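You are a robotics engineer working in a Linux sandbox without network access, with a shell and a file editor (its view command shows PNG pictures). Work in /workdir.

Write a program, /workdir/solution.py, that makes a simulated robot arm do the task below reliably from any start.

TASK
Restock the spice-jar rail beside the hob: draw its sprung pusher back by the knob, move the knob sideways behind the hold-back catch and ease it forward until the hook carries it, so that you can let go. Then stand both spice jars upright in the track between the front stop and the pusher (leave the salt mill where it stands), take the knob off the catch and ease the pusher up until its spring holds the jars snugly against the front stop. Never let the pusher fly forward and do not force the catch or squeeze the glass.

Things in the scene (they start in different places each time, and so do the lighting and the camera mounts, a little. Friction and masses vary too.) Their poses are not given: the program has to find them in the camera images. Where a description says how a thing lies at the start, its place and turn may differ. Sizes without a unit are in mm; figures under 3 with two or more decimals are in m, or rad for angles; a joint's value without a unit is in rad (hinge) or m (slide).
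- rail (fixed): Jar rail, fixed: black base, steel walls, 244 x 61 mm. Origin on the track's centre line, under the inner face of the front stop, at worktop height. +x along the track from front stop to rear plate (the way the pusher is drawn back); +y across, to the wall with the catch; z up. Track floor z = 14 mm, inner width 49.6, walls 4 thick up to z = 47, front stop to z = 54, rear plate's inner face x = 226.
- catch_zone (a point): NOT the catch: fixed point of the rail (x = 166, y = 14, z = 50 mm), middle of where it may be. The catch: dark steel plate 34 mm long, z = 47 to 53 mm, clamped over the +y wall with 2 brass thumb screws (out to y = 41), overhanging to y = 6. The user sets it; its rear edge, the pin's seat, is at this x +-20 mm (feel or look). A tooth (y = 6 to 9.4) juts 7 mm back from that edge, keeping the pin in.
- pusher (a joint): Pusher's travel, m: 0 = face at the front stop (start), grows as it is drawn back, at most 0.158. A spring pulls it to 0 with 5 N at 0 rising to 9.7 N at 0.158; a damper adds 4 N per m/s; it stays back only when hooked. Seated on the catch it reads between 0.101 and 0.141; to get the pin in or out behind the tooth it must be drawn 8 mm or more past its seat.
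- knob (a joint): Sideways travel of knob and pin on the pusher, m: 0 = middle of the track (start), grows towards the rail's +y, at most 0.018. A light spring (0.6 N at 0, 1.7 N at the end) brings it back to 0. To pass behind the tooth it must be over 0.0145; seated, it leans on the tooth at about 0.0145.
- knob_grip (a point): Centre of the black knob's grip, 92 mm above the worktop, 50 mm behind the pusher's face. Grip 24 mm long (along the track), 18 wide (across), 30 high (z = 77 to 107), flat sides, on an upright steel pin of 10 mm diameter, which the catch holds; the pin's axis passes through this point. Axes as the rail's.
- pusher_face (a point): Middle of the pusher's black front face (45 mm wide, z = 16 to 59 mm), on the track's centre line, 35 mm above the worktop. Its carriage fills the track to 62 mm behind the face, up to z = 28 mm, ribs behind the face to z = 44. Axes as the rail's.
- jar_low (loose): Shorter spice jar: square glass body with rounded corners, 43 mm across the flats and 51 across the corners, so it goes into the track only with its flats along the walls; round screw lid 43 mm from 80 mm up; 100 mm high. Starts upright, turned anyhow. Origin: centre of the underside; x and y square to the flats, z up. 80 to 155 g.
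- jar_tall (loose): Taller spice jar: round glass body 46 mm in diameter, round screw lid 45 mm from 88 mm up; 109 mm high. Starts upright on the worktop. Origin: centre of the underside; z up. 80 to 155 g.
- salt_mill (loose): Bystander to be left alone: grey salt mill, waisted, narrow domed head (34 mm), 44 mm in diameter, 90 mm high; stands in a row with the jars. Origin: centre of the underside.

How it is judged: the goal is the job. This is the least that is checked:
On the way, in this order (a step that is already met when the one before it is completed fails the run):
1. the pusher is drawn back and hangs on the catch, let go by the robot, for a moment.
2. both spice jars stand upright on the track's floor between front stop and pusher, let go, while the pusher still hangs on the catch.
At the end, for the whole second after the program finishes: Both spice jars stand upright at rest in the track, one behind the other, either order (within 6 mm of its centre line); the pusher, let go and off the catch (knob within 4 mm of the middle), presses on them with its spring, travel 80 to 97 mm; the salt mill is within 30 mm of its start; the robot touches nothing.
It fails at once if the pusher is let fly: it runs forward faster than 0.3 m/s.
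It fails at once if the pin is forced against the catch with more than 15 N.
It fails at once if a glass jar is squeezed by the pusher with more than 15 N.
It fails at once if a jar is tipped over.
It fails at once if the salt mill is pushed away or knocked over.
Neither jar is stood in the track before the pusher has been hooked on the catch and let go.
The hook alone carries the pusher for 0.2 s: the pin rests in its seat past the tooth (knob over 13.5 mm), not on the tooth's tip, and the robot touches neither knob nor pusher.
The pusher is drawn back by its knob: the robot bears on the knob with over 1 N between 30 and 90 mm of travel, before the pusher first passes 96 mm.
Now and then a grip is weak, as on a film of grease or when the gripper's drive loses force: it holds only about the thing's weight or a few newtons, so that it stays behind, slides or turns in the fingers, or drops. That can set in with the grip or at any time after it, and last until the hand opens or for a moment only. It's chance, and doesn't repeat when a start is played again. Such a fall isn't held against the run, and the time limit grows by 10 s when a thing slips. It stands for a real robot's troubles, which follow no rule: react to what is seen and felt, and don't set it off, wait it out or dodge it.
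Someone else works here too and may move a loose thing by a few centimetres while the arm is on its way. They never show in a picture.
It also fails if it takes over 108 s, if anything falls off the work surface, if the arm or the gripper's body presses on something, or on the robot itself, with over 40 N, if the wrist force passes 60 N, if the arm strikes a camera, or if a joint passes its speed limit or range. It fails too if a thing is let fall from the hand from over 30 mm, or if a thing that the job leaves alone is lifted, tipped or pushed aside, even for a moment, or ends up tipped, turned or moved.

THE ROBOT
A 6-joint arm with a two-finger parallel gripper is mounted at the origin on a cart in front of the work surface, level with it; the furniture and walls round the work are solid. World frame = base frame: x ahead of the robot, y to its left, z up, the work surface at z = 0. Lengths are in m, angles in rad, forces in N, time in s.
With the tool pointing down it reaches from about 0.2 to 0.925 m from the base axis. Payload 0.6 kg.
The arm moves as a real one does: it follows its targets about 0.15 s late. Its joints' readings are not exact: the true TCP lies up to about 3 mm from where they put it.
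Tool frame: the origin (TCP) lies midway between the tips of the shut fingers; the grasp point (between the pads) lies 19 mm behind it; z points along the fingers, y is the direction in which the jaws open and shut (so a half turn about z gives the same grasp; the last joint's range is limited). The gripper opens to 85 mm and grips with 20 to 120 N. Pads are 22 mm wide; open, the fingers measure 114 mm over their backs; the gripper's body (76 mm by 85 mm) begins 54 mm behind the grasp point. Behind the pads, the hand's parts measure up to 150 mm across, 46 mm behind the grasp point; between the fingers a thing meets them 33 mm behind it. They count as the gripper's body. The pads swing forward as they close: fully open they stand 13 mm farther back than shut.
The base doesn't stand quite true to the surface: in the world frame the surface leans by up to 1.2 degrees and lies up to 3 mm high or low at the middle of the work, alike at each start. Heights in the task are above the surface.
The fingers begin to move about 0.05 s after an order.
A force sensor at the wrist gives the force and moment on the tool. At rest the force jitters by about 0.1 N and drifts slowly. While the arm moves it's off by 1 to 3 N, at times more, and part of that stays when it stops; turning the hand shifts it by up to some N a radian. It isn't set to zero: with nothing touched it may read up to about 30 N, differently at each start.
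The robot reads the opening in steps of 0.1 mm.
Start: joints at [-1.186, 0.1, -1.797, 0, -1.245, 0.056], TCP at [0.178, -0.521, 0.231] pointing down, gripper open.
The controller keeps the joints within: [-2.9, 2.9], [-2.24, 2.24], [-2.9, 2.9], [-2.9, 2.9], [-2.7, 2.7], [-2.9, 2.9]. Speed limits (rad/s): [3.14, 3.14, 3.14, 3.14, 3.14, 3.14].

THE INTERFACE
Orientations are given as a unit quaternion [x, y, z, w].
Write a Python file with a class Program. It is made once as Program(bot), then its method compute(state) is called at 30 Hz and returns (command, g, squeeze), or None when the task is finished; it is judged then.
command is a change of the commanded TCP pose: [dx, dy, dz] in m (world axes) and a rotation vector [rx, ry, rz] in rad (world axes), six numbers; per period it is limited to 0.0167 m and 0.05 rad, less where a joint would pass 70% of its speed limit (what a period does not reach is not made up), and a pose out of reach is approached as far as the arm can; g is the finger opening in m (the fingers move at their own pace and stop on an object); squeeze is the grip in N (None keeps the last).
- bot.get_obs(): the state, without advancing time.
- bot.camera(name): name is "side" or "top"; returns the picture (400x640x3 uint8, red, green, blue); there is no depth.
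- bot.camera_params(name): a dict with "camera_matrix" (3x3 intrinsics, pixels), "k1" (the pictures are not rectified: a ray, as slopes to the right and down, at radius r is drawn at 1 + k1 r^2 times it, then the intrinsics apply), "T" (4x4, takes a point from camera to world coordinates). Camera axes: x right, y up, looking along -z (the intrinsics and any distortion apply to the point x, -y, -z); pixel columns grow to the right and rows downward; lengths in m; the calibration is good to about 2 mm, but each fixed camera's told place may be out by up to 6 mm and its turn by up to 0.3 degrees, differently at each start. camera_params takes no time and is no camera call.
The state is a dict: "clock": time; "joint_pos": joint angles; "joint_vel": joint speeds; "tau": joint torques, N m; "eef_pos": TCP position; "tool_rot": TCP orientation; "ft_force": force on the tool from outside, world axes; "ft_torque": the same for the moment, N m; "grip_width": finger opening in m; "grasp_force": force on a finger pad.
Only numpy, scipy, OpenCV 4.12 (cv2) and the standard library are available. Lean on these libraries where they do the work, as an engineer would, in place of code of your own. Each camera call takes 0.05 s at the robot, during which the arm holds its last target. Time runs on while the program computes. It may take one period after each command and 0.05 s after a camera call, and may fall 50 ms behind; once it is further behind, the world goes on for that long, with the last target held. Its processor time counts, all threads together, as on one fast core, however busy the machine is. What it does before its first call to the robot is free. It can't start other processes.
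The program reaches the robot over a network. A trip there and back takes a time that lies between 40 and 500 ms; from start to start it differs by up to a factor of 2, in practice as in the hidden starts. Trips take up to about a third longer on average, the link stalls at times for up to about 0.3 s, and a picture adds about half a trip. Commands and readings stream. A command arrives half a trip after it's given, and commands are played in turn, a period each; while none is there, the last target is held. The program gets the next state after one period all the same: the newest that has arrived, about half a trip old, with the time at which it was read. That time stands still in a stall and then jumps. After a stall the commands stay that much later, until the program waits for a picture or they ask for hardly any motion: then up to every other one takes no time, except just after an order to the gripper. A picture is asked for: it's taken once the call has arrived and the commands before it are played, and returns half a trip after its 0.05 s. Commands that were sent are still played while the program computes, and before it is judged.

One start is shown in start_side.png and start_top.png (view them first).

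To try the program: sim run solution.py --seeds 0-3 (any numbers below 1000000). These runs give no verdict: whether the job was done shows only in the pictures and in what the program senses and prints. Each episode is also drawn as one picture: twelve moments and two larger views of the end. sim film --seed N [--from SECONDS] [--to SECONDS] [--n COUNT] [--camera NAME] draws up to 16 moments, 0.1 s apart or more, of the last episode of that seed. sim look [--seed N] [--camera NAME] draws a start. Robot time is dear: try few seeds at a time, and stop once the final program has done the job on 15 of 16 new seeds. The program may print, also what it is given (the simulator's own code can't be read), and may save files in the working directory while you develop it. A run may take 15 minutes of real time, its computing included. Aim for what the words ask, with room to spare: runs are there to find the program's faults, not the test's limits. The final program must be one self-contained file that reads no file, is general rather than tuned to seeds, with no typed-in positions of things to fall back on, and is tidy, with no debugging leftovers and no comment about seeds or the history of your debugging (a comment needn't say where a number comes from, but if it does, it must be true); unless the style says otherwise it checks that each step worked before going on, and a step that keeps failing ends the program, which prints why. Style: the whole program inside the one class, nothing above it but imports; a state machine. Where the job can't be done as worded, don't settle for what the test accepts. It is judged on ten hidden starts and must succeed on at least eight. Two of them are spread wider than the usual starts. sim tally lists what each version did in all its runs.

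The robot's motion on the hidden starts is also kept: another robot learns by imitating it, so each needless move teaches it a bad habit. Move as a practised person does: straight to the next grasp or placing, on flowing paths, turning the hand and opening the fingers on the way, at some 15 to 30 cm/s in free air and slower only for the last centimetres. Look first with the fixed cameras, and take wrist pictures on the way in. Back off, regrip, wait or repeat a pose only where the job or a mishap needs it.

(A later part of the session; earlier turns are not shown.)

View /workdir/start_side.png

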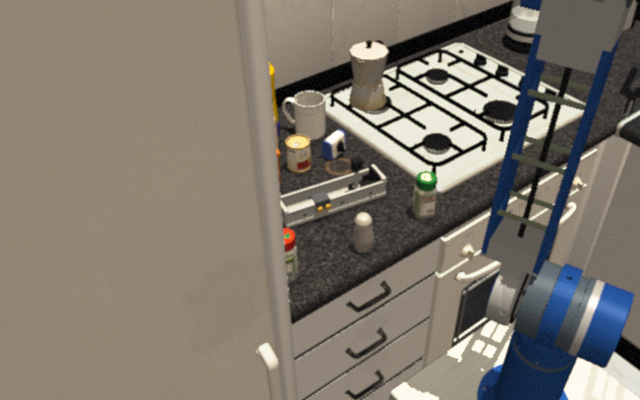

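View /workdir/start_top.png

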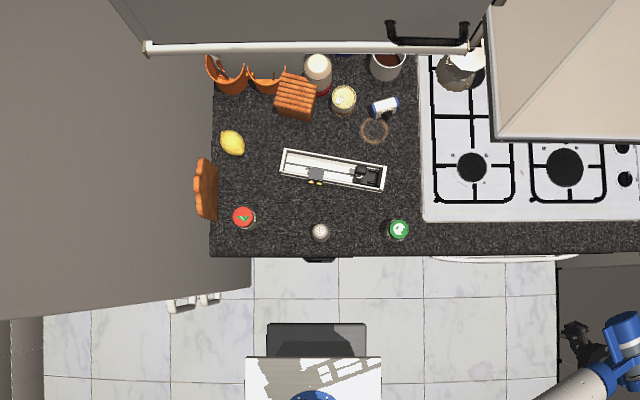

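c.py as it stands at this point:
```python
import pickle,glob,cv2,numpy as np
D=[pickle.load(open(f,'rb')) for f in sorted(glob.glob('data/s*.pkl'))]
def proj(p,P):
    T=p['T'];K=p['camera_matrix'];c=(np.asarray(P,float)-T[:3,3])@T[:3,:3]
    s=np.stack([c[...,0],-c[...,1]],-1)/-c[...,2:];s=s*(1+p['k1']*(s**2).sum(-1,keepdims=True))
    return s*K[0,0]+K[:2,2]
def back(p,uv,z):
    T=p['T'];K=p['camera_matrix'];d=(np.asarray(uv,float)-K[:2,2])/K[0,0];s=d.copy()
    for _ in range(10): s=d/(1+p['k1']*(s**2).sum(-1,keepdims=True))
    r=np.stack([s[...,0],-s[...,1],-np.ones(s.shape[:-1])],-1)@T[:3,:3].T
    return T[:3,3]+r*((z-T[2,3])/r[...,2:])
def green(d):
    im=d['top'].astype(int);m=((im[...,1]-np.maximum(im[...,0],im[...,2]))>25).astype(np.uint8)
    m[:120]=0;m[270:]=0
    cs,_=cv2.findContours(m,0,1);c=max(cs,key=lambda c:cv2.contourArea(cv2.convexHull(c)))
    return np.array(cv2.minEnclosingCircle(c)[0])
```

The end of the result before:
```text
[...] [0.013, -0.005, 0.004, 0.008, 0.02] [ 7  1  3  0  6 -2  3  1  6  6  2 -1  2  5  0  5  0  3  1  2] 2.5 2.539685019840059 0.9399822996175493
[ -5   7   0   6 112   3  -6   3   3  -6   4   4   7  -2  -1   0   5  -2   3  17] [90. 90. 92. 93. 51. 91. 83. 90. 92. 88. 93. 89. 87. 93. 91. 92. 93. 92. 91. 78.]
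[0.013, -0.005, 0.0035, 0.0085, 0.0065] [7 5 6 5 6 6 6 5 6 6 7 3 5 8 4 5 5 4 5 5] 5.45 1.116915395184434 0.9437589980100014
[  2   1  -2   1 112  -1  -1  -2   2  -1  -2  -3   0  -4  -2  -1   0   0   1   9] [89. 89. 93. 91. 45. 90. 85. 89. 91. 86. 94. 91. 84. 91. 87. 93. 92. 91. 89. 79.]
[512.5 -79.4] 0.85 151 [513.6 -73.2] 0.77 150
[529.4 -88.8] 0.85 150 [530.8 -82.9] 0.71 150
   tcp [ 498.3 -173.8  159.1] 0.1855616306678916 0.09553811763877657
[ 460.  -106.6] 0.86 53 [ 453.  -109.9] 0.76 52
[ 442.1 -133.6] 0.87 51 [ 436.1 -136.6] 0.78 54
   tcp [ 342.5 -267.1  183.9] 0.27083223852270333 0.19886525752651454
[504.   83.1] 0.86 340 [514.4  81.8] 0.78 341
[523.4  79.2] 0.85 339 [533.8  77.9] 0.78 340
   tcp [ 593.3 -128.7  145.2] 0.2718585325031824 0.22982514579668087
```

```bash
cd /workdir; cat > ex3b.py <<'E'

class Program(Core):
    def main(s):
        s.opening=.03
        for x,z in ((.53,.14),(.43,.14)):
            yield from s.glide([(np.array([x,.1,z,0,0]),.25)])
            yield from s.wait(.5);t0=s.state['tau'][0]
            while s.pose[1]<.2 and abs(s.state['tau'][0]-t0)<3.5:
                s.pose=s.pose+[0,.012/30,0,0,0];yield
            yield from s.wait(.5)
            print(s.pose,s.tcp,s.state['tau'][0]-t0,s.state['joint_pos'])
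            yield from s.glide([(np.array([x,.1,z,0,0]),.25)])
E
cat core.py ex3b.py > ex3.py; sim run ex3.py --seeds 5
```

```text
seed 5: stopped at 7.72 s: the arm or the gripper's body pressed on something with over 40 N (arm wrist1 on tall_housing_c0) (7.72 s)
  peaks (forces smoothed over 0.04 s; joint_speed as a share of its limit): {'wrist_N': 0.81, 'joint_speed': 0.21}
seed 5 drawn, picture: /workdir/pics/film_30_5.png
1 run
```

```bash
cd /workdir; sim film --seed 5 --from 6.6 --to 7.8 --n 4 --camera top
```

View /workdir/pics/film_30_5.png

```text
picture: /workdir/pics/part_0_5.png
```

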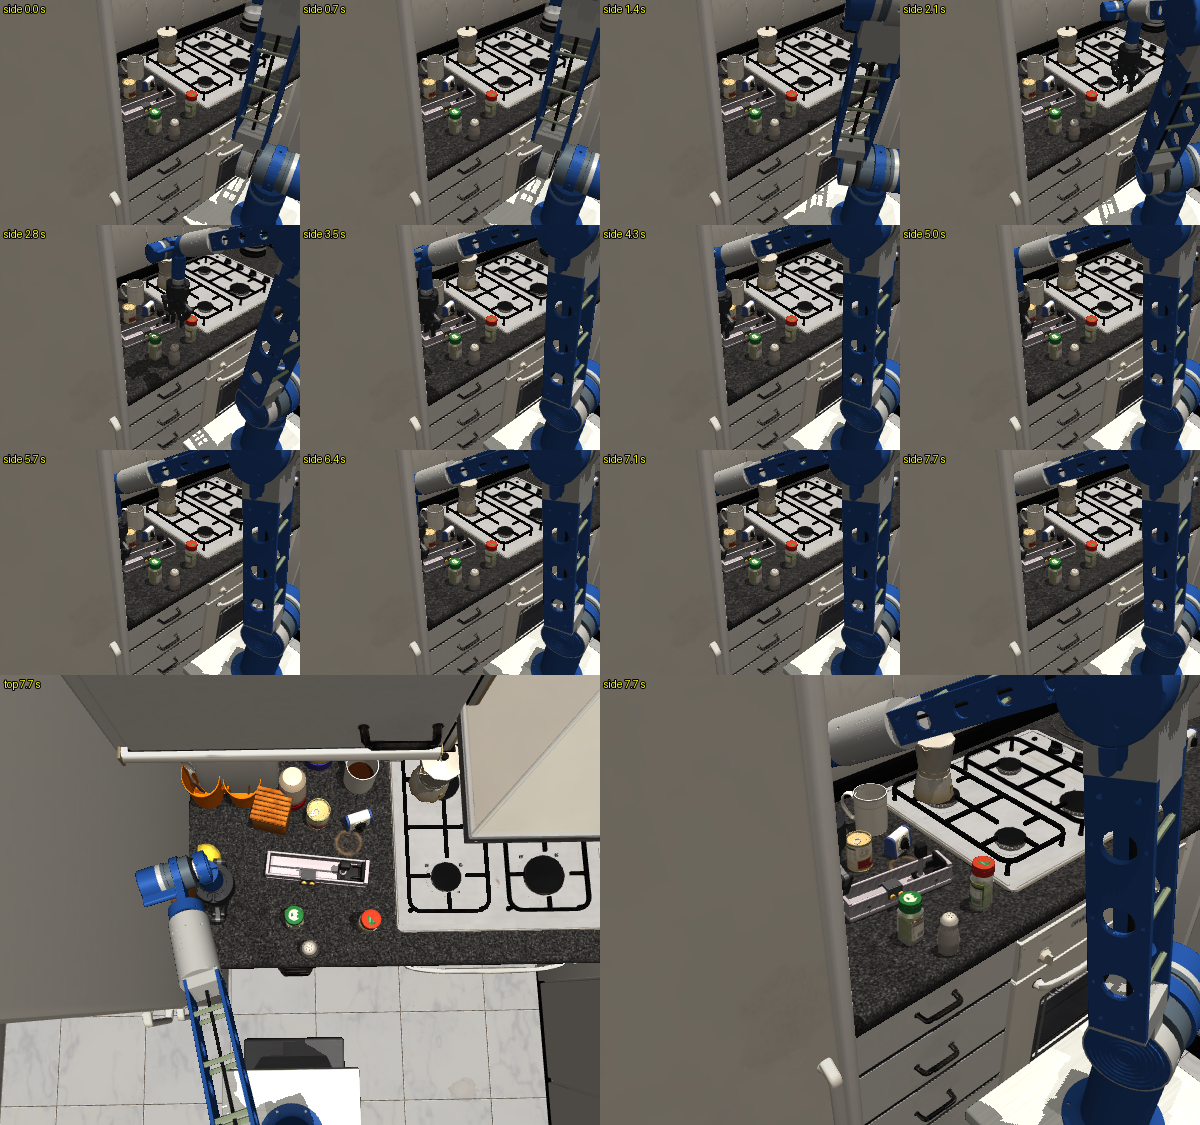

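```bash
cd /workdir; cat > solution.py <<'E'
import collections
import itertools

import cv2
import numpy as np
from scipy.spatial.transform import Rotation


class Program:
    """Restocks the spice-jar rail.

    A state machine: each state is a generator that yields once per control period and returns
    the next state. Positions are in the worktop's frame (the base frame with the lean taken
    out). A hand pose is (x, y, z, direction of the jaws, pitch about that direction, opening).
    """

    DT = 1 / 30
    MAX_FAILURES = 4
    SQUEEZE = 22.0

    # The cell: worktop frame, and how far left the wrist may go beside the tall cupboard.
    LEAN = Rotation.from_rotvec([-0.0015, 0.0178, 0.0])
    LEVEL = np.array([0.0, 0.0, 0.0062])
    WRIST_HEIGHT = 0.315
    WRIST_MAX_Y = 0.125

    # The rail, in its own frame.
    FLOOR, RIM = 0.014, 0.047
    KNOB_START, KNOB_LENGTH, KNOB_SEATED, KNOB_END = 0.050, 0.024, 0.0145, 0.018
    PAST_SEAT = 0.012

    # The jars, in the order they go in; `grip` is the TCP's height above the underside.
    JARS = {
        "square": dict(colour=1, lid=0.0215, height=0.100, width=0.043, grip=0.056),
        "round": dict(colour=0, lid=0.0225, height=0.109, width=0.046, grip=0.064),
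    }

    # The hand.
    TRAVEL_Z, KNOB_Z, CARRY_Z = 0.140, 0.082, 0.078
    JAR_OPENING = 0.068
    PAD_OFFSET = -0.003
    FAST, BRISK, GENTLE, CREEP = 0.28, 0.14, 0.05, 0.016

    def __init__(self, bot):
        self.bot = bot
        self.history = collections.deque(maxlen=30)
        self.failures = collections.Counter()
        self.camera_shift = {"top": np.zeros(2), "side": np.zeros(2)}
        self.places = {}
        self.to_do = list(self.JARS)
        self.square_turn = 0.0
        self.calibrated = False
        self.machine = None

    def compute(self, state):
        self.sense(state)
        if self.machine is None:
            self.sent = state["eef_pos"].copy(), Rotation.from_quat(state["tool_rot"])
            across = (self.LEAN.inv() * self.sent[1]).apply([1, 0, 0])
            self.pose = np.r_[self.tcp, self.heading(across) + np.pi / 2, 0.0, 0.085]
            self.machine = self.run()
        if next(self.machine, "finished") == "finished":
            return None
        position, rotation = self.LEAN.apply(self.pose[:3]) + self.LEVEL, self.orientation(self.pose)
        turn = (rotation * self.sent[1].inv()).as_rotvec()
        command = np.r_[position - self.sent[0], turn]
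        self.sent = position, rotation
        return command, float(self.pose[5]), self.SQUEEZE

    def run(self):
        self.step = self.survey
        while self.step is not None:
            self.step = yield from self.step()

    def retry(self, state, reason):
        """The state to go on with after a failed step, or None once it has failed too often."""
        self.failures[reason] += 1
        if self.failures[reason] >= self.MAX_FAILURES:
            print(f"Giving up: {reason}.")
            return None
        print(f"Trying again: {reason}.")
        return state

    # ------------------------------------------------------------------ states

    def survey(self):
        """Find the rail, its catch, the jars and the mill while the arm is out of the way."""
        top = self.look("top")
        if not self.find_rail(top):
            yield
            return self.retry(self.survey, "the rail is not to be seen")
        if not all([self.spot_jar(top, name) for name in self.JARS]):
            yield
            return self.retry(self.survey, "a jar is not to be seen")
        self.spot_mill(top)
        side = self.look("side")
        seen = {name: self.find_lid(side, name, self.places[name], 0.033) for name in self.JARS}
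        shifts = [self.places[name] - lid for name, lid in seen.items() if lid is not None]
        self.side_usable = bool(shifts)
        if shifts:
            self.camera_shift["side"] = np.mean(shifts, 0)
        return self.take_knob

    def take_knob(self):
        """Grip the knob fore and aft, so that a finger, not friction, holds against the spring."""
        if not self.calibrated:
            beside = self.at_knob(self.KNOB_START, 0.0, 0.058)
            yield from self.glide([(self.raised(beside), self.FAST), (beside, 0.11)])
            yield from self.settle()
            offset = self.find_wrist(self.look("top"))
            if offset is None:
                return self.retry(self.take_knob, "the wrist is not to be seen")
            self.correct_cameras(offset)
            self.calibrated = True
        self.tare = self.mean_force()
        self.knob_y = 0.0
        yield from self.glide([(self.at_knob(self.KNOB_START + 0.006, 0.0, 0.046), self.GENTLE)], ease=0.2)
        touch = yield from self.close_on_knob()
        if touch is None:
            self.calibrated = False
            yield from self.leave_knob(self.KNOB_START, 0.0)
            return self.retry(self.take_knob, "the knob is not between the fingers")
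        self.correct_cameras((touch - self.KNOB_START) * self.along[:2])
        return self.hook

    def hook(self):
        """Draw the knob past the tooth, move it sideways and ease it onto the seat."""
        if not (yield from self.draw_back(-0.002)):
            return (yield from self.abandon_hook("the pusher does not come back far enough"))
        yield from self.shift_knob(self.KNOB_END + 0.002)
        rest = yield from self.ease_forward(self.seat, self.KNOB_END + 0.001, 0.012)
        if rest is None or abs(rest - self.seat) > 0.004:
            return (yield from self.abandon_hook("the pin is not in its seat"))
        self.seat = rest
        self.pose = self.at_knob(self.seat, self.KNOB_END + 0.001, 0.044)
        yield
        self.review()
        return self.reach_jar

    def abandon_hook(self, reason):
        """Bring the pusher home under control, so that hooking can start afresh."""
        yield from self.close_on_knob()
        yield from self.draw_back(self.knob_y)
        yield from self.shift_knob(-0.002)
        yield from self.ease_forward(self.KNOB_START, -0.002, 0.012)
        yield from self.leave_knob(self.KNOB_START, 0.0)
        self.calibrated = False
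        return self.retry(self.take_knob, reason)

    def reach_jar(self):
        """Go over the next jar and make sure from the side that it still stands there."""
        name = self.to_do[0]
        self.plan_grasp(name)
        yield from self.glide([(self.raised(self.pose), self.BRISK), (self.raised(self.grasp), self.FAST)])
        self.sighted = self.side_usable and self.spot_jar(self.look("side"), name)
        self.plan_grasp(name, self.pose[3])
        return self.take_jar

    def take_jar(self):
        """Come down round the jar and grip its body; the opening tells whether it sits square."""
        jar = self.JARS[self.to_do[0]]
        legs = [(self.grasp, self.BRISK)]
        if not self.sighted:
            lid = self.grasp[2] - jar["grip"] + jar["height"] - 0.007
            legs[:0] = [(self.raised(self.grasp, lid + 0.006), self.BRISK),
                        (self.raised(self.grasp, lid - 0.008), self.CREEP)]
        if np.abs(self.raised(self.grasp) - self.pose)[:3].max() > 0.003:
            legs.insert(0, (self.raised(self.grasp), self.BRISK))
        if (yield from self.glide(legs, ease=0.35, stop=self.pressing)):
            return self.retry(self.search, "a finger came down on something")
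        yield from self.wait(0.1)
        self.pose[5] = 0.0
        yield from self.wait(1.5, until=lambda: self.state["grasp_force"] > 0.6 * self.SQUEEZE)
        yield from self.wait(0.1)
        if not -0.002 < self.width - jar["width"] < 0.002:
            return self.retry(self.search, "the jar is not gripped squarely")
        self.held_at = self.tcp[2] - (self.grasp[2] - jar["grip"])
        return self.set_jar

    def set_jar(self):
        """Carry the jar to its place and lower it between the walls until it stands."""
        slot = np.r_[self.on_rail(self.slot(self.to_do[0]), 0.0), 0.0, self.set_jaws, self.pose[4], 0.0]
        route, height = self.plan_carry(slot)
        legs = [(self.raised(pose, height + self.held_at), speed) for pose, speed in route]
        for _ in range(self.MAX_FAILURES):
            legs += [(self.raised(slot, self.held_at + z), speed) for z, speed in (
                (self.RIM + 0.005, 0.1), (self.RIM - 0.008, self.CREEP * 1.2),
                (self.FLOOR + 0.002, 0.07), (self.FLOOR - 0.003, self.CREEP))]
            stopped = yield from self.glide(legs, ease=0.45, stop=lambda: self.jar_lost() or self.jar_pressing(slot))
            if not stopped:
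                deeper = self.raised(slot, self.held_at + self.FLOOR - 0.008)
                stopped = (yield from self.wait(0.3, until=self.pressing)) or (
                    yield from self.glide([(deeper, self.CREEP / 2)], ease=0.1, stop=self.pressing))
            if self.jar_lost():
                return self.retry(self.search, "the jar slipped out of the fingers")
            if not stopped:
                return self.retry(self.search, "the jar does not meet the track's floor")
            if self.tcp[2] - self.held_at < self.RIM - 0.005:
                return self.release_jar
            away = yield from self.back_off()
            print("The jar met an edge; moving it over.")
            slot[:2] += 0.002 * away
            self.correct_cameras(0.002 * (away @ self.across[:2]) * self.across[:2])
            legs = [(self.raised(slot, self.pose[2]), self.GENTLE)]
        print("Giving up: the jar does not go between the walls.")
        return None

    def release_jar(self):
        name = self.to_do.pop(0)
        self.places[name] = self.tcp[:2].copy()
        self.pose[2] = max(self.pose[2], self.tcp[2] - 0.001)
        self.pose[5] = self.JAR_OPENING
        yield
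        if self.to_do:
            self.review()
        if not (yield from self.wait(1.5, until=lambda: self.width > self.JARS[name]["width"] + 0.003)):
            print("Giving up: the fingers do not open.")
            return None
        return self.reach_jar if self.to_do else self.unhook

    def search(self):
        """Let go, and look for the jar again, moving aside only if the arm hides it."""
        name = self.to_do[0]
        self.pose[5] = self.JAR_OPENING
        yield from self.wait(0.4)
        yield from self.glide([(self.raised(self.pose), self.BRISK)])
        if self.side_usable and self.spot_jar(self.look("side"), name) or self.spot_jar(self.look("top"), name):
            return self.reach_jar
        aside = self.raised(self.pose)
        aside[1] = self.pose[1] + (0.16 if self.pose[1] < -0.08 else -0.24)
        yield from self.glide([(aside, self.FAST)])
        yield from self.settle()
        if self.spot_jar(self.look("top"), name):
            return self.reach_jar
        return self.retry(self.search, f"the {name} jar is not to be seen standing")

    def unhook(self):
        """Take the knob off the catch and ease the pusher up to the jars."""
        beside = self.at_knob(self.seat + 0.004, self.KNOB_SEATED, 0.042)
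        if np.linalg.norm(self.pose[:3] - beside[:3]) > 0.02:
            yield from self.glide([(self.raised(self.pose), self.BRISK), (self.raised(beside), self.FAST),
                                   (beside, 0.11)])
            yield from self.settle()
        self.tare = self.mean_force()
        if (yield from self.close_on_knob()) is None:
            yield from self.leave_knob(self.seat + 0.004, self.KNOB_SEATED)
            return self.retry(self.unhook, "the hooked knob is not between the fingers")
        snug = self.KNOB_START + sum(jar["width"] for jar in self.JARS.values())
        if (yield from self.draw_back(self.KNOB_SEATED + 0.001)):
            yield from self.shift_knob(-0.002)
            rest = yield from self.ease_forward(snug, -0.002, 0.009)
            if rest is not None and abs(rest - snug) < 0.006:
                return self.finish
            print("Giving up: the pusher does not come to rest on the jars.")
            return None
        yield from self.ease_forward(self.seat, self.KNOB_SEATED + 0.001, 0.012)
        return self.retry(self.unhook, "the pin does not clear the tooth")

    def finish(self):
        clear = self.pose + np.r_[0.003 * self.along, 0, 0, 0.006]
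        yield from self.glide([(clear, self.GENTLE), (self.raised(clear, self.TRAVEL_Z + 0.01), self.BRISK)], ease=0.35)
        yield from self.settle()
        print("Done: the pusher holds both jars against the front stop.")
        return None

    # ------------------------------------------------------------------ the knob

    def at_knob(self, x, y, opening):
        """Hand pose at the knob's height, jaws along the track, for a knob at rail (x, y)."""
        xy = self.on_rail(x, y + self.PAD_OFFSET)
        jaws = min(self.reachable_jaws(self.rail[2], np.pi, xy), key=lambda a: abs(a - self.pose[3]))
        return np.r_[xy, self.KNOB_Z, jaws, 0.0, opening]

    def knob_x(self):
        """Where along the rail the knob is, given that it leans on the front finger."""
        return self.in_rail(self.tcp)[0] + (self.KNOB_LENGTH - self.width) / 2

    def pull(self):
        """The spring's pull on the hand."""
        return (self.tare - self.mean_force(2)) @ self.along

    def close_on_knob(self):
        """Close until the knob is gripped; returns where the front finger first met it."""
        touch = None
        for _ in range(75):
            if self.pull() < 1.5:
                touch = self.knob_x()
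            if self.state["grasp_force"] > 0.6 * self.SQUEEZE:
                break
            self.pose[5] = max(self.pose[5] - 0.04 * self.DT, 0.0) if self.pose[5] > self.KNOB_LENGTH else 0.0
            yield
        gripped = abs(self.width - self.KNOB_LENGTH) < 0.004
        return (self.knob_x() if touch is None else touch) if gripped else None

    def draw_back(self, y):
        """Draw the pin clear of the tooth, allowing for the arm giving way to the spring."""
        self.knob_y, goal = y, self.seat + self.PAST_SEAT
        start = self.in_rail(self.pose)[0]
        x = goal + 0.005
        legs = [(self.at_knob(start + 0.2 * (x - start), y, 0.0), self.BRISK), (self.at_knob(x, y, 0.0), self.BRISK)]
        for _ in range(3):
            yield from self.glide(legs, ease=0.35)
            yield from self.settle()
            short = goal - self.knob_x()
            if short < 0.0015:
                return self.pull() > 5.0
            if self.pull() > 13.0:
                break
            x += short
            legs = [(self.at_knob(x, y, 0.0), self.GENTLE)]
        return False

    def shift_knob(self, y):
        self.knob_y = y
        yield from self.glide([(self.at_knob(self.in_rail(self.pose)[0], y, 0.0), self.GENTLE)], ease=0.25)
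        yield from self.wait(0.1)

    def ease_forward(self, x, y, slack):
        """Let the knob follow the front finger towards x; returns where it stayed behind.

        The fingers are `slack` wider than the knob, so that only the spring presses the pin on
        the catch or the pusher on the glass.
        """
        self.pose[5] = self.width
        opening, rest = self.width + slack, None
        start = self.in_rail(self.pose)[0]
        legs = [(self.at_knob(start - 0.003, y, opening), self.GENTLE)]
        if start - x > 0.03:
            legs.append((self.at_knob(x + 0.015, y, opening), self.GENTLE))
        legs.append((self.at_knob(x, y, opening), 0.03))
        further = [(self.at_knob(x - 0.003, y, opening), self.CREEP)]
        for move in (legs, further):
            for _ in itertools.chain(self.glide(move, ease=0.3), self.settle()):
                if self.pull() > 2.5:
                    rest = self.knob_x()
                yield
            if self.pull() < 2.0:
                return rest
        return None

    def leave_knob(self, x, y):
        yield from self.glide([(self.at_knob(x, y, 0.046), self.CREEP)], ease=0.3)
        yield from self.glide([(self.raised(self.pose), self.BRISK)])

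    # ------------------------------------------------------------------ the jars

    def slot(self, name):
        """Where along the track a jar goes: the spare room is shared out between the gaps."""
        first, second = (jar["width"] for jar in self.JARS.values())
        gap = min((self.seat - self.KNOB_START - first - second) / 3, 0.006)
        return gap + first / 2 if name == "square" else 2 * gap + first + second / 2

    def obstacles(self, name):
        """Centres of the tall things, other than the jar in question."""
        others = [xy for other, xy in self.places.items() if other != name]
        return others + [self.on_rail(self.seat, self.KNOB_SEATED)]

    def plan_grasp(self, name, prefer=None):
        """Choose the jaws' direction: clear of the neighbours first, then with the least turning."""
        xy, jar = self.places[name], self.JARS[name]
        in_track = abs(self.in_rail(xy)[1]) < 0.01 and 0 < self.in_rail(xy)[0] < self.seat
        square = name == "square"
        directions = self.reachable_jaws(self.square_turn if square else self.rail[2] + np.pi / 2,
                                         np.pi / 2 if square else np.pi / 12, xy)
        endings = self.reachable_jaws(self.rail[2] + np.pi / 2, np.pi, self.rail)
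        lean = max(0.0, xy[1] - self.WRIST_MAX_Y) / self.WRIST_HEIGHT
        options = []
        for jaws, ending in itertools.product(directions, endings):
            reach = 0.05 * np.array([np.cos(jaws), np.sin(jaws)])
            room = min(self.distance(other, xy - reach, xy + reach) for other in self.obstacles(name)) - 0.04
            pitch = lean / np.cos(jaws)
            cost = (300 * max(0.0, 0.015 - room) + 100 * max(0.0, abs(pitch) - 0.25) + 3 * abs(pitch)
                    + abs(jaws - self.pose[3]) * (1 if prefer is None else 2) + 1.3 * abs(ending - jaws))
            options.append((cost, jaws, ending, pitch))
        _, jaws, self.set_jaws, pitch = min(options)
        z = jar["grip"] + 0.02 * abs(pitch) + (self.FLOOR if in_track else 0.0)
        self.grasp = np.r_[xy, z, jaws, pitch, self.JAR_OPENING]
        self.JARS[name] = dict(jar)

    def plan_carry(self, slot):
        """A low route to the slot, straight or entering square to the track; else a high one."""
        gate = slot + np.r_[0.06 * self.across, 0, 0, 0]
        for route in ([self.pose, slot], [self.pose, gate, slot]):
            if all(self.distance(xy, a[:2], b[:2]) > min(0.062, *(np.linalg.norm(xy - end[:2]) - 0.0003 for end in (self.pose, slot)))
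                   for xy in self.obstacles(self.to_do[0]) for a, b in zip(route, route[1:])):
                height = self.CARRY_Z
                break
        else:
            route, height = [self.pose, slot], 0.132
        return list(zip(route, [self.BRISK] + [0.22] * 2)), height

    def jar_lost(self):
        return self.width < 0.038

    def jar_pressing(self, slot):
        return np.linalg.norm(self.pose[:2] - slot[:2]) < 0.002 and self.pressing()

    def back_off(self):
        """Lift the jar off an edge; returns the direction away from it, from the wrist's moment."""
        yield from self.settle()
        loaded = self.mean_force(), self.mean_moment()
        yield from self.glide([(self.raised(self.pose, self.tcp[2] + 0.006), self.GENTLE)], ease=0.2)
        yield from self.settle()
        force, moment = loaded[0] - self.mean_force(), loaded[1] - self.mean_moment()
        to_base = (self.LEAN.inv() * self.sent[1]).apply([0, 0, 0.205]) - [0, 0, self.held_at]
        moment = moment - np.cross(to_base, force)
        away = np.array([moment[1], -moment[0]])
        return away / np.linalg.norm(away)

    # ------------------------------------------------------------------ motion

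    def glide(self, legs, ease=0.5, stop=None):
        """Flow through (pose, speed) legs, corners rounded over `ease` s; True if `stop` cut it short."""
        knots, times = [self.pose.copy()], [0.0]
        for pose, speed in legs:
            step = pose - knots[-1]
            times.append(times[-1] + max(np.linalg.norm(step[:3]) / speed, np.linalg.norm(step[3:5]) / 1.2,
                                         abs(step[5]) / 0.08, 1e-3))
            knots.append(pose)
        window = np.hanning(round(ease / self.DT) + 2)[1:-1]
        clock = np.arange(2 - len(window), times[-1] / self.DT + len(window)) * self.DT
        path = [np.convolve(np.interp(clock, times, k), window / window.sum(), "valid") for k in np.transpose(knots)]
        for pose in np.transpose(path):
            while stop and self.stale > 1:
                yield
            if stop and stop():
                return True
            self.pose = pose.copy()
            yield
        return False

    def wait(self, seconds, until=None):
        """Hold still for a time on the robot's clock; True if `until` came about first."""
        end = self.state["clock"] + seconds
        while self.state["clock"] < end:
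            if until and until():
                return True
            yield
        return False

    def settle(self):
        """Wait for the arm to catch up with its target."""
        yield from self.wait(0.25)
        yield from self.wait(1.0, until=lambda: np.linalg.norm(self.tcp - self.history[-3][0]) < 0.0004)

    def raised(self, pose, z=TRAVEL_Z):
        return np.r_[pose[:2], z, pose[3:]]

    def reachable_jaws(self, direction, period, xy):
        """The equivalent jaw directions that the last joint can reach at a place."""
        middle = self.heading(xy) + np.pi / 2
        turns = direction + period * np.arange(-48, 49)
        return turns[abs(turns - middle) < 2.6]

    def orientation(self, pose):
        """The tool's orientation, leant over as far as keeps the wrist off the tall cupboard."""
        hand = Rotation.from_euler("ZYX", [pose[3] - np.pi / 2, pose[4], np.pi])
        wrist_y = pose[1] - self.WRIST_HEIGHT * hand.apply([0, 0, 1])[1]
        lean = max(0.0, wrist_y - self.WRIST_MAX_Y) / self.WRIST_HEIGHT
        return self.LEAN * Rotation.from_euler("x", lean) * hand

    # ------------------------------------------------------------------ touch

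    def sense(self, state):
        fresh = not self.history or state["clock"] > self.state["clock"]
        self.stale = 0 if fresh else self.stale + 1
        self.state, self.width = state, state["grip_width"]
        reading = self.LEAN.inv().apply([state["eef_pos"] - self.LEVEL, state["ft_force"], state["ft_torque"]])
        self.tcp = reading[0]
        if fresh:
            self.history.append(reading)

    def mean_force(self, count=4):
        return np.mean(list(self.history)[-count:], 0)[1]

    def mean_moment(self, count=4):
        return np.mean(list(self.history)[-count:], 0)[2]

    def pressing(self):
        """Whether the hand is pushed up, compared with a moment ago."""
        lift = np.array(self.history)[:, 1, 2]
        return lift[-2:].min() - np.median(lift[:-6]) > 3.5

    # ------------------------------------------------------------------ geometry

    @staticmethod
    def heading(vector):
        return np.arctan2(vector[1], vector[0])

    @staticmethod
    def distance(point, a, b):
        """From a point to the stretch between a and b."""
        share = np.clip((point - a) @ (b - a) / max((b - a) @ (b - a), 1e-12), 0, 1)
        return np.linalg.norm(a + share * (b - a) - point)

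    @staticmethod
    def place(poses, points):
        """Points of a model, put at one or many (x, y, turn) poses."""
        x, y, turn = np.moveaxis(np.asarray(poses, float)[..., None], -2, 0)
        px, py, pz = np.asarray(points, float).T
        c, s = np.cos(turn), np.sin(turn)
        return np.stack(np.broadcast_arrays(x + c * px - s * py, y + s * px + c * py, pz), -1)

    @staticmethod
    def arc(radius, height, count=24, start=0.0, stop=2 * np.pi):
        angles = start + (np.arange(count) + 0.5) / count * (stop - start)
        return np.c_[radius * np.cos(angles), radius * np.sin(angles), np.full(count, height)]

    def on_rail(self, x, y):
        return self.rail[:2] + x * self.along[:2] + y * self.across[:2]

    def in_rail(self, point):
        offset = point[:2] - self.rail[:2]
        return offset @ self.along[:2], offset @ self.across[:2]

    # ------------------------------------------------------------------ vision

    def look(self, camera):
        image, params = self.bot.camera(camera), self.bot.camera_params(camera)
        self.sense(self.bot.get_obs())
        pose = np.asarray(params["T"])
        return dict(camera=camera, image=image.astype(np.float32), K=np.asarray(params["camera_matrix"]),
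                    k1=params["k1"], axes=self.LEAN.inv().as_matrix() @ pose[:3, :3] * [1, -1, -1],
                    eye=self.LEAN.inv().apply(pose[:3, 3] - self.LEVEL) + np.r_[self.camera_shift[camera], 0])

    def correct_cameras(self, offset):
        """Shift the cameras, and all that was seen with them, to where the arm finds things."""
        self.rail[:2] += offset
        for xy in (*self.camera_shift.values(), *self.places.values()):
            xy += offset

    def review(self):
        """Bring the places of the loose things up to date, as far as the arm leaves them in view."""
        top = self.look("top")
        for name in self.to_do:
            self.spot_jar(top, name)
        self.spot_mill(top)

    @staticmethod
    def sample(view, layer, points):
        """The values of an image layer where the points appear."""
        rays = (points - view["eye"]).astype(np.float32) @ view["axes"].astype(np.float32)
        u, v = rays[..., 0] / rays[..., 2], rays[..., 1] / rays[..., 2]
        bend, K = 1 + np.float32(view["k1"]) * (u * u + v * v), view["K"].astype(np.float32)
        return cv2.remap(layer, K[0, 0] * u * bend + K[0, 2], K[1, 1] * v * bend + K[1, 2], cv2.INTER_LINEAR)

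    @staticmethod
    def blobs(view, mask, areas, height):
        """Centres of the mask's blobs of a fitting size, taken to lie at a height."""
        _, _, stats, centres = cv2.connectedComponentsWithStats(mask.astype(np.uint8))
        pixels = centres[(stats[:, cv2.CC_STAT_AREA] >= areas[0]) & (stats[:, cv2.CC_STAT_AREA] <= areas[1])]
        if len(pixels) == 0:
            return []
        slopes = cv2.undistortPoints(pixels[:, None], view["K"], np.array([view["k1"], 0, 0, 0]))[:, 0]
        rays = np.c_[slopes, np.ones(len(slopes))] @ view["axes"].T
        return (view["eye"] + rays * (height - view["eye"][2]) / rays[:, 2:])[:, :2]

    @staticmethod
    def tint(view, colour, full):
        """How much one colour channel outshines the others, whatever the light: 0 to 1."""
        channels = list(cv2.split(view["image"]))
        own = channels.pop(colour)
        return np.clip((own - np.maximum(*channels)) / (own + 20) / full, 0, 1)

    def fit(self, view, layer, outline, pose, stages):
        """The pose at which the layer is highest just inside an outline and lowest just outside.

        `outline(e)` gives the model's edge points, grown by e. Each stage searches a grid round
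        the best pose so far: (e, steps in x, y and turn, number of steps either way).
        """
        for margin, steps, counts in stages:
            grid = np.meshgrid(*[np.arange(-n, n + 1) * step for step, n in zip(steps, counts)])
            offsets = np.stack(grid, -1).reshape(-1, 3)
            poses = np.c_[self.place(pose, offsets)[:, :2], pose[2] + offsets[:, 2]]
            inside, outside = (self.sample(view, layer, self.place(poses, outline(e))) for e in (-margin, margin))
            scores = (inside - outside).mean(1)
            pose = poses[scores.argmax()]
        return pose, scores.max()

    @staticmethod
    def shift_search(span):
        """Stages for `fit` that look up to `span` either way, without turning."""
        count = round(span / 0.003)
        return [(0.004, (0.003, 0.003, 0), (count, count, 0)), (0.002, (0.001, 0.001, 0), (3, 3, 0)),
                (0.002, (0.0002, 0.0002, 0), (4, 4, 0))]

    def find_rail(self, view):
        """Fit the rail's bright rim next to the pair of brass screws, which also mark the catch."""
        red, green, blue = cv2.split(view["image"])
        brass = (red - blue > 60) & (green - blue > 35) & (red > 1.08 * green)
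        grey = (red + green + blue) / 765
        pivot = np.array([0.149, 0.039, 0.0])

        def rim(e):
            walls = [np.linspace((0.005, y, self.RIM), (0.22, y, self.RIM), 36) for y in (-0.0288 - e, 0.0288 + e)]
            ends = [np.linspace((x, -0.024, z), (x, 0.024, z), 14) for x, z in ((-0.008 - e, 0.054), (0.232 + e, self.RIM))]
            return np.vstack(walls + ends) - pivot

        fits = []
        for a, b in itertools.permutations(self.blobs(view, brass, (5, 35), 0.045), 2):
            if 0.015 < np.linalg.norm(b - a) < 0.023:
                screws = np.r_[(a + b) / 2, self.heading(b - a)]
                fits.append((*self.fit(view, grey, rim, screws, [(0.002, (0.004, 0.002, 0.02), (6, 1, 9))]), screws))
        if not fits:
            return False
        pose, _, screws = max(fits, key=lambda f: f[1])
        pose, score = self.fit(view, grey, rim, pose, [(0.0015, (0.0008, 0.0005, 0.004), (4, 3, 4)),
                                                       (0.0015, (0.0002, 0.00015, 0.001), (3, 3, 3))])
        self.rail = np.r_[self.place(pose, [-pivot])[0, :2], pose[2]]
        self.along = np.array([np.cos(pose[2]), np.sin(pose[2]), 0.0])
        self.across = np.cross([0, 0, 1], self.along)
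        # The seated pin's axis lies half the catch plate and half the pin behind the screws.
        self.seat = self.in_rail(screws)[0] + 0.017 + 0.005
        return score > 0.2 and 0.146 < self.seat < 0.196

    def find_wrist(self, view):
        """The top camera's error, from where it shows the blue motor housing of the robot's wrist."""
        def housing(e):
            z = self.tcp[2] + self.WRIST_HEIGHT
            return np.vstack([np.linspace((0.0252 + e, 0.078, z), (0.0252 + e, 0.100, z), 24),
                              np.linspace((-0.0380 - e, 0.058, z), (-0.0380 - e, 0.100, z), 8),
                              np.linspace((-0.025, 0.1066 + e, z), (0.015, 0.1066 + e, z), 16)])

        expected = np.r_[self.tcp[:2], self.state["joint_pos"][0]]
        seen, score = self.fit(view, self.tint(view, 2, 0.3), housing, expected, self.shift_search(0.018))
        return expected[:2] - seen[:2] if score > 0.5 else None

    def find_lid(self, view, name, near, span):
        """Where a jar stands, by the outline of its coloured lid; None if it is not in full view."""
        jar = self.JARS[name]
        radius, top = jar["lid"], jar["height"]
        if view["camera"] == "top":
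            channels = list(cv2.split(view["image"]))
            own = channels.pop(jar["colour"])
            layer = np.clip((own - np.maximum(*channels)) / (110, 55)[jar["colour"]], 0, 1)

            def outline(e):
                return self.arc(radius + e, top)
        else:
            layer = self.tint(view, jar["colour"], (0.45, 0.22)[jar["colour"]])

            def outline(e):
                return np.vstack([self.arc(radius + e, top + 0.7 * e, 16, np.pi / 2, 1.5 * np.pi),
                                  self.arc(radius + e, top - 0.02 - 0.7 * e, 16, -np.pi / 2, np.pi / 2),
                                  self.arc(radius + e, top - 0.007, 2), self.arc(radius + e, top - 0.013, 2)])

        starts = [near] if near is not None else self.blobs(view, layer > 0.6, (120, 450), top)
        fits = [self.fit(view, layer, outline, np.r_[xy, self.heading(view["eye"][:2] - xy)], self.shift_search(span))
                for xy in starts]
        pose, self.score = max(fits, key=lambda f: f[1], default=(None, 0.0))
        return pose[:2] if self.score > (0.7 if view["camera"] == "top" else 0.5) else None

    def spot_jar(self, view, name):
        """Update a jar's place and turn; the side camera, being coarser, only reports real moves."""
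        side = view["camera"] == "side"
        xy = self.find_lid(view, name, self.places[name] if side else None, 0.054 if side else 0.006)
        if xy is None:
            return False
        if not side or np.linalg.norm(xy - self.places[name]) > 0.005:
            self.places[name] = xy
            if name == "square":
                self.square_turn = self.find_turn(view, xy)
        return True

    def find_turn(self, view, xy):
        """The direction of the square jar's flats, from the emblem printed on its lid."""
        x, y = np.mgrid[-15:16, -15:16].reshape(2, -1)
        x, y = x[np.hypot(x, y) < 15.5], y[np.hypot(x, y) < 15.5]
        # In mm: a white disc with a small hole on one side and a notch on the other.
        inside = np.min([13 - np.hypot(x, y), np.maximum(abs(x + 5) - 2, abs(y) - 4), np.maximum(8 - x, abs(y) - 6)], 0)
        emblem = np.tanh(inside / 1.4)
        turns = np.radians(np.arange(360.0))
        points = self.place(np.c_[np.tile(xy, (360, 1)), turns], np.c_[x, y, 0 * x + 100] / 1000)
        seen = self.sample(view, cv2.extractChannel(view["image"], 0), points)
        return turns[(seen @ (emblem - emblem.mean())).argmax()] + np.radians(7.7)

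    def spot_mill(self, view):
        """Update the mill's place: a pale round head on the dark worktop, on the jars' side of the rail."""
        coloured = np.maximum(self.tint(view, 0, 0.45), self.tint(view, 1, 0.22)) > 0.9
        pale = np.clip(view["image"].min(2) / 170, 0, 1) * (1 - cv2.dilate(np.uint8(coloured), np.ones((9, 9))))
        middle = np.r_[self.on_rail(0.11, 0.16), self.rail[2]]
        pose, self.score = self.fit(view, pale, lambda e: self.arc(0.021 + e, 0.08, 12), middle,
                                    [(0.012, (0.006, 0.006, 0), (42, 17, 0)), (0.009, (0.002, 0.002, 0), (3, 3, 0))])
        if self.score > 0.35:
            self.places["mill"] = pose[:2]
E
sed -i '/self.JARS\[name\] = dict(jar)/d' solution.py
cat > off.py <<'E'
from c import D
import numpy as np,time,pickle,cv2
from solution import Program
np.set_printoptions(precision=1,suppress=True,linewidth=200)
class Bot:
    def __init__(s,d): s.d=d
    def camera(s,c): s.c=c;return s.d[c]
    def camera_params(s,c): return s.d[c+'_p']
    def get_obs(s): return s.d.get(s.c+'_st',s.d.get('st'))
if __name__=='__main__':
  for i,d in enumerate(D):
    p=Program(Bot(d));t=time.process_time();top=p.look('top');ok=p.find_rail(top);o=[];t1=time.process_time()-t
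    for n in p.JARS: p.spot_jar(top,n);o.append(p.score)
    p.spot_mill(top);o.append(p.score);side=p.look('side')
    for n in p.JARS: p.find_lid(side,n,p.places[n],.033);o.append(p.score)
    print(i,ok,round(p.seat*1e3,1),np.array(o)*100,{k:v*1e3 for k,v in p.places.items()}.values(),round(t1,2),round(time.process_time()-t,2))
  for rail,off,P in pickle.load(open('e2.pkl','rb')):
    o=[]
    for d in P[1:]:
        p=Program(Bot(d));w=p.find_wrist(p.look('top'));o.append((w-off[:2])*1e3)
    print(np.ravel(o))
E
python3 off.py
```

```text
0 True 184.6 [84.4 80.2 63.9 80.9 53.3] dict_values([array([ 484.5, -137.5]), array([569.9,  88.1]), array([473.2, 135.2])]) 0.11 0.27
1 True 163.6 [84.7 88.2 66.  79.9 71.4] dict_values([array([ 516.8, -124.5]), array([470.8,  55.8]), array([437.8, -40.2])]) 0.05 0.16
2 True 170.4 [84.8 85.7 63.  76.8 84. ] dict_values([array([512.5, -79.4]), array([ 475.4, -179.5]), array([471.5,  50.5])]) 0.04 0.14
3 True 152.8 [86.9 89.  63.9 79.8 77.7] dict_values([array([424.8,  16.7]), array([489.8,  64.6]), array([ 456.4, -195.9])]) 0.07 0.21
4 True 172.0 [84.9 87.5 60.9  0.8 78.1] dict_values([array([544.1, 129.5]), array([ 532.4, -157.5]), array([471.8, -14.3])]) 0.05 0.17
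5 True 152.2 [90.  89.9 63.6 93.2 81.2] dict_values([array([495.8, -13.8]), array([ 482.1, -185.3]), array([423.6, -47.3])]) 0.08 0.19
6 True 188.6 [83.8 86.4 61.5 68.5 82.1] dict_values([array([509.8, 110.9]), array([ 535.1, -176. ]), array([473. , -78.2])]) 0.05 0.15
7 True 162.4 [89.8 86.2 65.7 80.5 71. ] dict_values([array([431.2,  52.6]), array([ 538.6, -186.7]), array([516.5, -53.8])]) 0.05 0.16
8 True 187.2 [91.9 90.9 62.  91.  74. ] dict_values([array([458.2,  34.2]), array([ 425.2, -106. ]), array([ 443.6, -175.5])]) 0.07 0.19
9 True 181.2 [86.  92.8 63.  82.1 73.1] dict_values([array([570.2, -61.7]), array([469.9, -21. ]), array([461.2, 114.1])]) 0.06 0.2
10 True 172.4 [77.5 88.2 59.  76.6 74.6] dict_values([array([559.4, -20.3]), array([485.8,  22.1]), array([ 427.6, -131.4])]) 0.05 0.16
11 True 153.4 [84.2 90.  65.4 82.6 72.3] dict_values([array([ 536.2, -140.5]), array([423.1,  -0.2]), array([459.3,  95.5])]) 0.1 0.21
12 True 166.4 [86.2 90.7 62.7 83.9 80. ] dict_values([array([ 535.6, -160.4]), array([ 430.5, -140.4]), array([423.4,  57.1])]) 0.06 0.17
13 True 153.6 [84.3 90.6 59.1 76.5 73.5] dict_values([array([ 459.9, -106.5]), array([440.1,   9.2]), array([440.5, 105.3])]) 0.09 0.21
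14 True 177.2 [81.  82.7 64.5 87.6 69.2] dict_values([array([552.4,  39.1]), array([515.6, -97.4]), array([479. ,  70.3])]) 0.05 0.18
15 True 170.6 [87.7 90.3 57.4 83.2 80.8] dict_values([array([559.1,  38.1]), array([464.8, -72.2]), array([441.7,  84.9])]) 0.06 0.19
16 True 176.0 [86.1 90.5 59.4 78.8 80.2] dict_values([array([503.7,  83.2]), array([ 460.6, -158.8]), array([ 571.8, -213.8])]) 0.08 0.21
17 True 159.4 [82.6 82.8 55.2 83.2 42.9] dict_values([array([511.1, -83.2]), array([512.9, 128.2]), array([ 448.7, -158.3])]) 0.07 0.2
18 True 188.2 [81.2 88.8 63.8 90.3 70.6] dict_values([array([459.2,  86.1]), array([ 437.9, -104. ]), array([446. , -27.9])]) 0.05 0.18
19 True 163.8 [74.  87.5 60.  51.8 80.1] dict_values([array([433.5, 171.3]), array([ 446.8, -149.3]), array([483. ,  -9.7])]) 0.05 0.18
[ 0.8 -2.  -0.2 -1.5]
[ 1.   0.8 -0.8  0.5]
[1.8 2.8 1.  2.4]
[ 0.7  1.1 -0.1  0.8]
[-0.4 -1.6 -1.6 -1.6]
[ 1.5 -2.5 -0.3 -2.3]
[ 0.2  1.5 -0.8  1.4]
```

```bash
cd /workdir; cat > an6.py <<'E'
from off import *
R=[]
for i,d in enumerate(D):
    p=Program(Bot(d));v=p.look('top');p.find_rail(v);g=v['image'].mean(2);o=[]
    for x,z,sg,ya,yb in ((-.008,.054,-1,-.024,.024),(0,.059,1,-.02,.02),(.232,.047,1,-.024,.024),(.062,.028,-1,.004,.016)):
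        xs=np.arange(-.005,.005,.0001);X,Y=np.meshgrid(x+xs,np.linspace(ya,yb,30),indexing='ij')
        f=lambda e:p.sample(v,g,p.place(p.rail,np.c_[X.ravel()+sg*e,Y.ravel(),0*X.ravel()+z]).reshape(*X.shape,3))
        o.append(xs[(f(-.0015)-f(.0015)).mean(1).argmax()]*1e3)
    print(i,np.array(o),round(p.seat*1e3,1));R.append(o)
print(np.mean(R,0),np.std(R,0))
E
python3 an6.py
```

```text
0 [-0.3  1.1  3.9  1.8] 184.6
1 [-0.7  0.7  2.7  1.5] 163.6
2 [-4.7 -4.2  0.1 -3.3] 170.4
3 [-5. -3.  0. -1.] 152.8
4 [-1.4 -0.2  1.5 -0.5] 172.0
5 [-1.  -0.2  1.7  1.1] 152.2
6 [-4.2 -2.9 -0.1 -2.3] 188.6
7 [-0.9  0.3  3.   1.3] 162.4
8 [-0.3  1.4  3.7  1.9] 187.2
9 [-0.1  1.5  3.4  1.5] 181.2
10 [-0.3  0.8  3.   2.8] 172.4
11 [-3.3 -2.6  0.5 -2.4] 153.4
12 [-0.7  0.8  3.2  1.2] 166.4
13 [-1.   0.3  3.6  1.2] 153.6
14 [-0.5  1.   3.6  2.4] 177.2
15 [-4.  -2.8  0.1 -1.4] 170.6
16 [-0.4  0.6  3.5  1.6] 176.0
17 [-0.7  0.3  2.4  0.3] 159.4
18 [-0.7  0.5  2.3  0.6] 188.2
19 [-0.6  0.5  2.3  1.8] 163.8
[-1.5 -0.3  2.2  0.5] [1.6 1.7 1.4 1.7]
```

```bash
cd /workdir; python3 - <<'E'
s=open('solution.py').read()
s=s.replace("""            ends = [np.linspace((x, -0.024, z), (x, 0.024, z), 14) for x, z in ((-0.008 - e, 0.054), (0.232 + e, self.RIM))]
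""","""            ends = [np.linspace((x, -0.022, z), (x, 0.022, z), 12)
                    for x, z in ((-0.010 - e, 0.054), (-0.0007 + e, 0.059), (0.234 + e, self.RIM))]
""")
open('solution.py','w').write(s)
E
python3 an6.py | tail -21 | tr '\n' ' '
cat > devtail.py <<'E'


import pickle, time
Base = Program
class Program(Base):
    def __init__(s, bot):
        Base.__init__(s, bot); s.log=[]; s.pics=[]; s.last=None; s.key=None; s.n=0
    def dump(s):
        pickle.dump((s.log,s.pics,s.rail,s.seat,s.places),open('/workdir/data/r_%s.pkl'%s.key,'wb'))
    def compute(s, st):
        r=Base.compute(s,st)
        name=s.step.__name__ if s.step else None
        if name!=s.last:
            s.last=name
            print('%.1f %s  rail xy %s z %.1f w %.1f seat %.1f'%(s.state['clock'],name,(np.array(s.in_rail(s.tcp))*1e3).round(1),s.tcp[2]*1e3,s.width*1e3,s.seat*1e3))
        s.log.append(dict(s.state,tcp=s.tcp,f=s.history[-1][1],m=s.history[-1][2],pose=s.pose.copy(),tag=name,rail=s.rail.copy()))
        if s.n%5==0:
            pickle.dump(s.log[-5:],s.fh);s.fh.flush()
        s.n+=1
        if r is None: s.dump()
        return r
    def look(s,c):
        v=Base.look(s,c)
        if s.key is None:
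            s.key='%06d'%(abs(s.bot.camera_params('top')['T'][0,3])*1e6);print('key',s.key)
            s.fh=open('/workdir/data/l_%s.pkl'%s.key,'wb')
        s.pics.append(dict(v,image=v['image'].astype(np.uint8),t=s.state['clock'],tcp=s.tcp,q=s.state['joint_pos']))
        return v
    def correct_cameras(s,o):
        print('   corr along %.1f across %.1f'%(o@s.along[:2]*1e3,o@s.across[:2]*1e3));Base.correct_cameras(s,o)
    def spot_jar(s,v,n):
        old=s.places.get(n);old=None if old is None else old.copy()
        r=Base.spot_jar(s,v,n)
        print('   spot',v['camera'],n,r,'%.2f'%s.score,(s.places[n]*1e3).round(1) if old is None else ((s.places[n]-old)*1e3).round(1),'%.0f'%np.degrees(s.square_turn) if n=='square' else '')
        return r
E
cat > go.sh <<'E'
cat solution.py devtail.py > dev.py; sim run dev.py --seeds $1 | tee last.log | grep -v drawn
python3 - <<'P'
import re,os
for s,k in re.findall(r'seed (\d+):(?:(?!seed \d+:).)*?key (\d+)',open('last.log').read(),re.S):
    for p in 'rl':
        if os.path.exists(f'data/{p}_{k}.pkl'): os.rename(f'data/{p}_{k}.pkl',f'data/{p}{s}.pkl')
P
E
bash go.sh 0-2
```

```text
0 [-2.1 -0.7  2.1 -0.1] 182.8 1 [-1.8 -0.3  1.6  0.5] 162.6 2 [-2.  -1.5  2.9 -0.6] 173.0 3 [-2.2 -0.1  3.   2. ] 155.8 4 [-1.6 -0.4  1.3 -0.7] 171.8 5 [-1.4 -0.6  1.3  0.7] 151.8 6 [-2.  -0.6  2.1 -0.1] 190.8 7 [-1.9 -0.8  1.9  0.3] 161.4 8 [-2.  -0.4  1.8  0.1] 185.4 9 [-2.1 -0.5  1.4 -0.5] 179.2 10 [-1.8 -0.7  1.6  1.3] 170.8 11 [-1.8 -1.2  2.1 -0.8] 155.0 12 [-2.  -0.7  1.8 -0.2] 165.0 13 [-2.  -0.7  2.5  0.1] 152.6 14 [-2.1 -0.6  2.   0.8] 175.6 15 [-2.  -0.8  2.1  0.7] 172.6 16 [-2.  -1.1  2.   0.1] 174.4 17 [-1.6 -0.8  1.5 -0.6] 158.4 18 [-1.7 -0.5  1.4 -0.3] 187.2 19 [-1.6 -0.5  1.4  0.9] 162.8 [-1.9 -0.7  1.9  0.2] [0.2 0.3 0.5 0.7] seed 0: ran (36.09 s, 0.08 s of it while the program computed)
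  peaks (forces smoothed over 0.04 s; joint_speed as a share of its limit): {'wrist_N': 11.97, 'joint_speed': 0.44}
  printed:
    key 358313
       spot top square True 0.84 [ 484.5 -137.5] 68
       spot top round True 0.80 [569.9  88.1] 
    0.5 take_knob  rail xy [-429.8  363.7] z 226.5 w 85.4 seat 182.8
       corr along -1.1 across 4.9
       corr along -0.3 across 0.0
    5.4 hook  rail xy [54.2 -3.6] z 83.5 w 23.8 seat 182.8
       spot top square True 0.84 [0. 0.] 68
       spot top round False 0.14 [0. 0.] 
    9.4 reach_jar  rail xy [182.5  15.7] z 83.0 w 44.0 seat 183.0
       spot side square True 0.85 [0. 0.] 68
    11.7 take_jar  rail xy [  6.8 133.4] z 142.4 w 68.0 seat 183.0
    13.2 set_jar  rail xy [  6.4 134. ] z 57.5 w 42.5 seat 183.0
    16.5 release_jar  rail xy [27.1 -0.4] z 71.5 w 42.5 seat 183.0
       spot top round True 0.80 [-0.1 -0.1] 
    16.8 reach_jar  rail xy [27.1 -0.9] z 71.2 w 59.4 seat 183.0
       spot side round False 0.49 [0. 0.] 
    19.0 take_jar  rail xy [243.6  95.1] z 141.0 w 68.0 seat 183.0
    21.2 set_jar  rail xy [244.7  95.3] z 65.1 w 44.5 seat 183.0
    25.2 release_jar  rail xy [77.4 -0.4] z 79.2 w 44.4 seat 183.0
    25.5 unhook  rail xy [77.5 -0.8] z 78.8 w 49.2 seat 183.0
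    33.2 finish  rail xy [139.7  -4.9] z 82.4 w 32.5 seat 183.0
    Done: the pusher holds both jars against the front stop.
    34.6 None  rail xy [141.4  -5.1] z 150.5 w 38.5 seat 183.0
seed 1: ran (33.17 s, 0.05 s of it while the program computed)
  peaks (forces smoothed over 0.04 s; joint_speed as a share of its limit): {'wrist_N': 12.86, 'joint_speed': 0.39}
  printed:
    key 358024
       spot top square True 0.85 [ 516.8 -124.5] 225
       spot top round True 0.88 [470.8  55.8] 
    0.5 take_knob  rail xy [-367.8  471.6] z 226.5 w 85.4 seat 162.6
       corr along -6.5 across -3.2
       corr along -1.7 across 0.0
    5.5 hook  rail xy [55.4 -3.5] z 83.6 w 23.5 seat 162.6
       spot top square True 0.84 [ 0.2 -0. ] 226
       spot top round False 0.41 [0. 0.] 
    9.3 reach_jar  rail xy [162.3  15.9] z 82.8 w 44.0 seat 162.9
       spot side square True 0.78 [0. 0.] 226
    11.2 take_jar  rail xy [ 0.8 98.7] z 141.7 w 68.0 seat 162.9
    12.7 set_jar  rail xy [ 0.4 98.8] z 57.5 w 42.6 seat 162.9
    15.9 release_jar  rail xy [27.  -0.2] z 71.5 w 42.6 seat 162.9
       spot top round True 0.70 [0.1 0.4] 
    16.2 reach_jar  rail xy [26.9 -0.8] z 71.1 w 54.5 seat 162.9
       spot side round True 0.73 [0. 0.] 
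    18.2 take_jar  rail xy [183.6 130.7] z 141.4 w 68.0 seat 162.9
    19.7 set_jar  rail xy [184.3 131.4] z 65.5 w 44.4 seat 162.9
    23.2 release_jar  rail xy [77.4 -0.2] z 79.6 w 44.4 seat 162.9
    23.4 unhook  rail xy [77.4 -0.8] z 79.3 w 50.3 seat 162.9
    30.5 finish  rail xy [139.2  -5. ] z 82.8 w 32.4 seat 162.9
    Done: the pusher holds both jars against the front stop.
    31.7 None  rail xy [141.4  -5.2] z 150.5 w 38.4 seat 162.9
seed 2: ran (35.78 s)
  peaks (forces smoothed over 0.04 s; joint_speed as a share of its limit): {'wrist_N': 11.67, 'joint_speed': 0.43}; upsets: ['jar_low was moved 19 mm at 2.9 s']
  printed:
    key 344720
       spot top square True 0.85 [512.5 -79.4] 158
       spot top round True 0.86 [ 475.4 -179.5] 
    0.6 take_knob  rail xy [-468.   344.9] z 226.5 w 85.4 seat 173.0
       corr along -3.0 across 5.5
       corr along -0.3 across 0.0
    5.8 hook  rail xy [54.5 -3.6] z 83.6 w 23.5 seat 173.0
       spot top square False 0.00 [0. 0.] 158
       spot top round True 0.89 [ 0.2 -0.4] 
    10.2 reach_jar  rail xy [173.1  15.8] z 83.0 w 44.0 seat 174.7
       spot side square True 0.74 [ 16.5 -10.8] 156
    12.6 take_jar  rail xy [26.  87.7] z 142.2 w 68.0 seat 174.7
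    14.4 set_jar  rail xy [17.5 70. ] z 57.5 w 42.7 seat 174.7
    17.5 release_jar  rail xy [27.1 -0.3] z 71.1 w 42.5 seat 174.7
       spot top round True 0.76 [-0.2  0.6] 
    17.9 reach_jar  rail xy [27.1 -0.4] z 69.9 w 60.5 seat 174.7
       spot side round True 0.84 [0. 0.] 
    19.9 take_jar  rail xy [-79.  106.2] z 141.2 w 68.0 seat 174.7
    21.5 set_jar  rail xy [-79.9 106.8] z 65.5 w 44.5 seat 174.7
    25.2 release_jar  rail xy [77.5 -0.3] z 79.6 w 44.5 seat 174.7
    25.6 unhook  rail xy [77.5 -1.1] z 79.2 w 51.5 seat 174.7
    33.0 finish  rail xy [139.8  -4.8] z 82.3 w 32.5 seat 174.7
    Done: the pusher holds both jars against the front stop.
    34.3 None  rail xy [141.5  -5.3] z 150.5 w 38.5 seat 174.7
3 run
```

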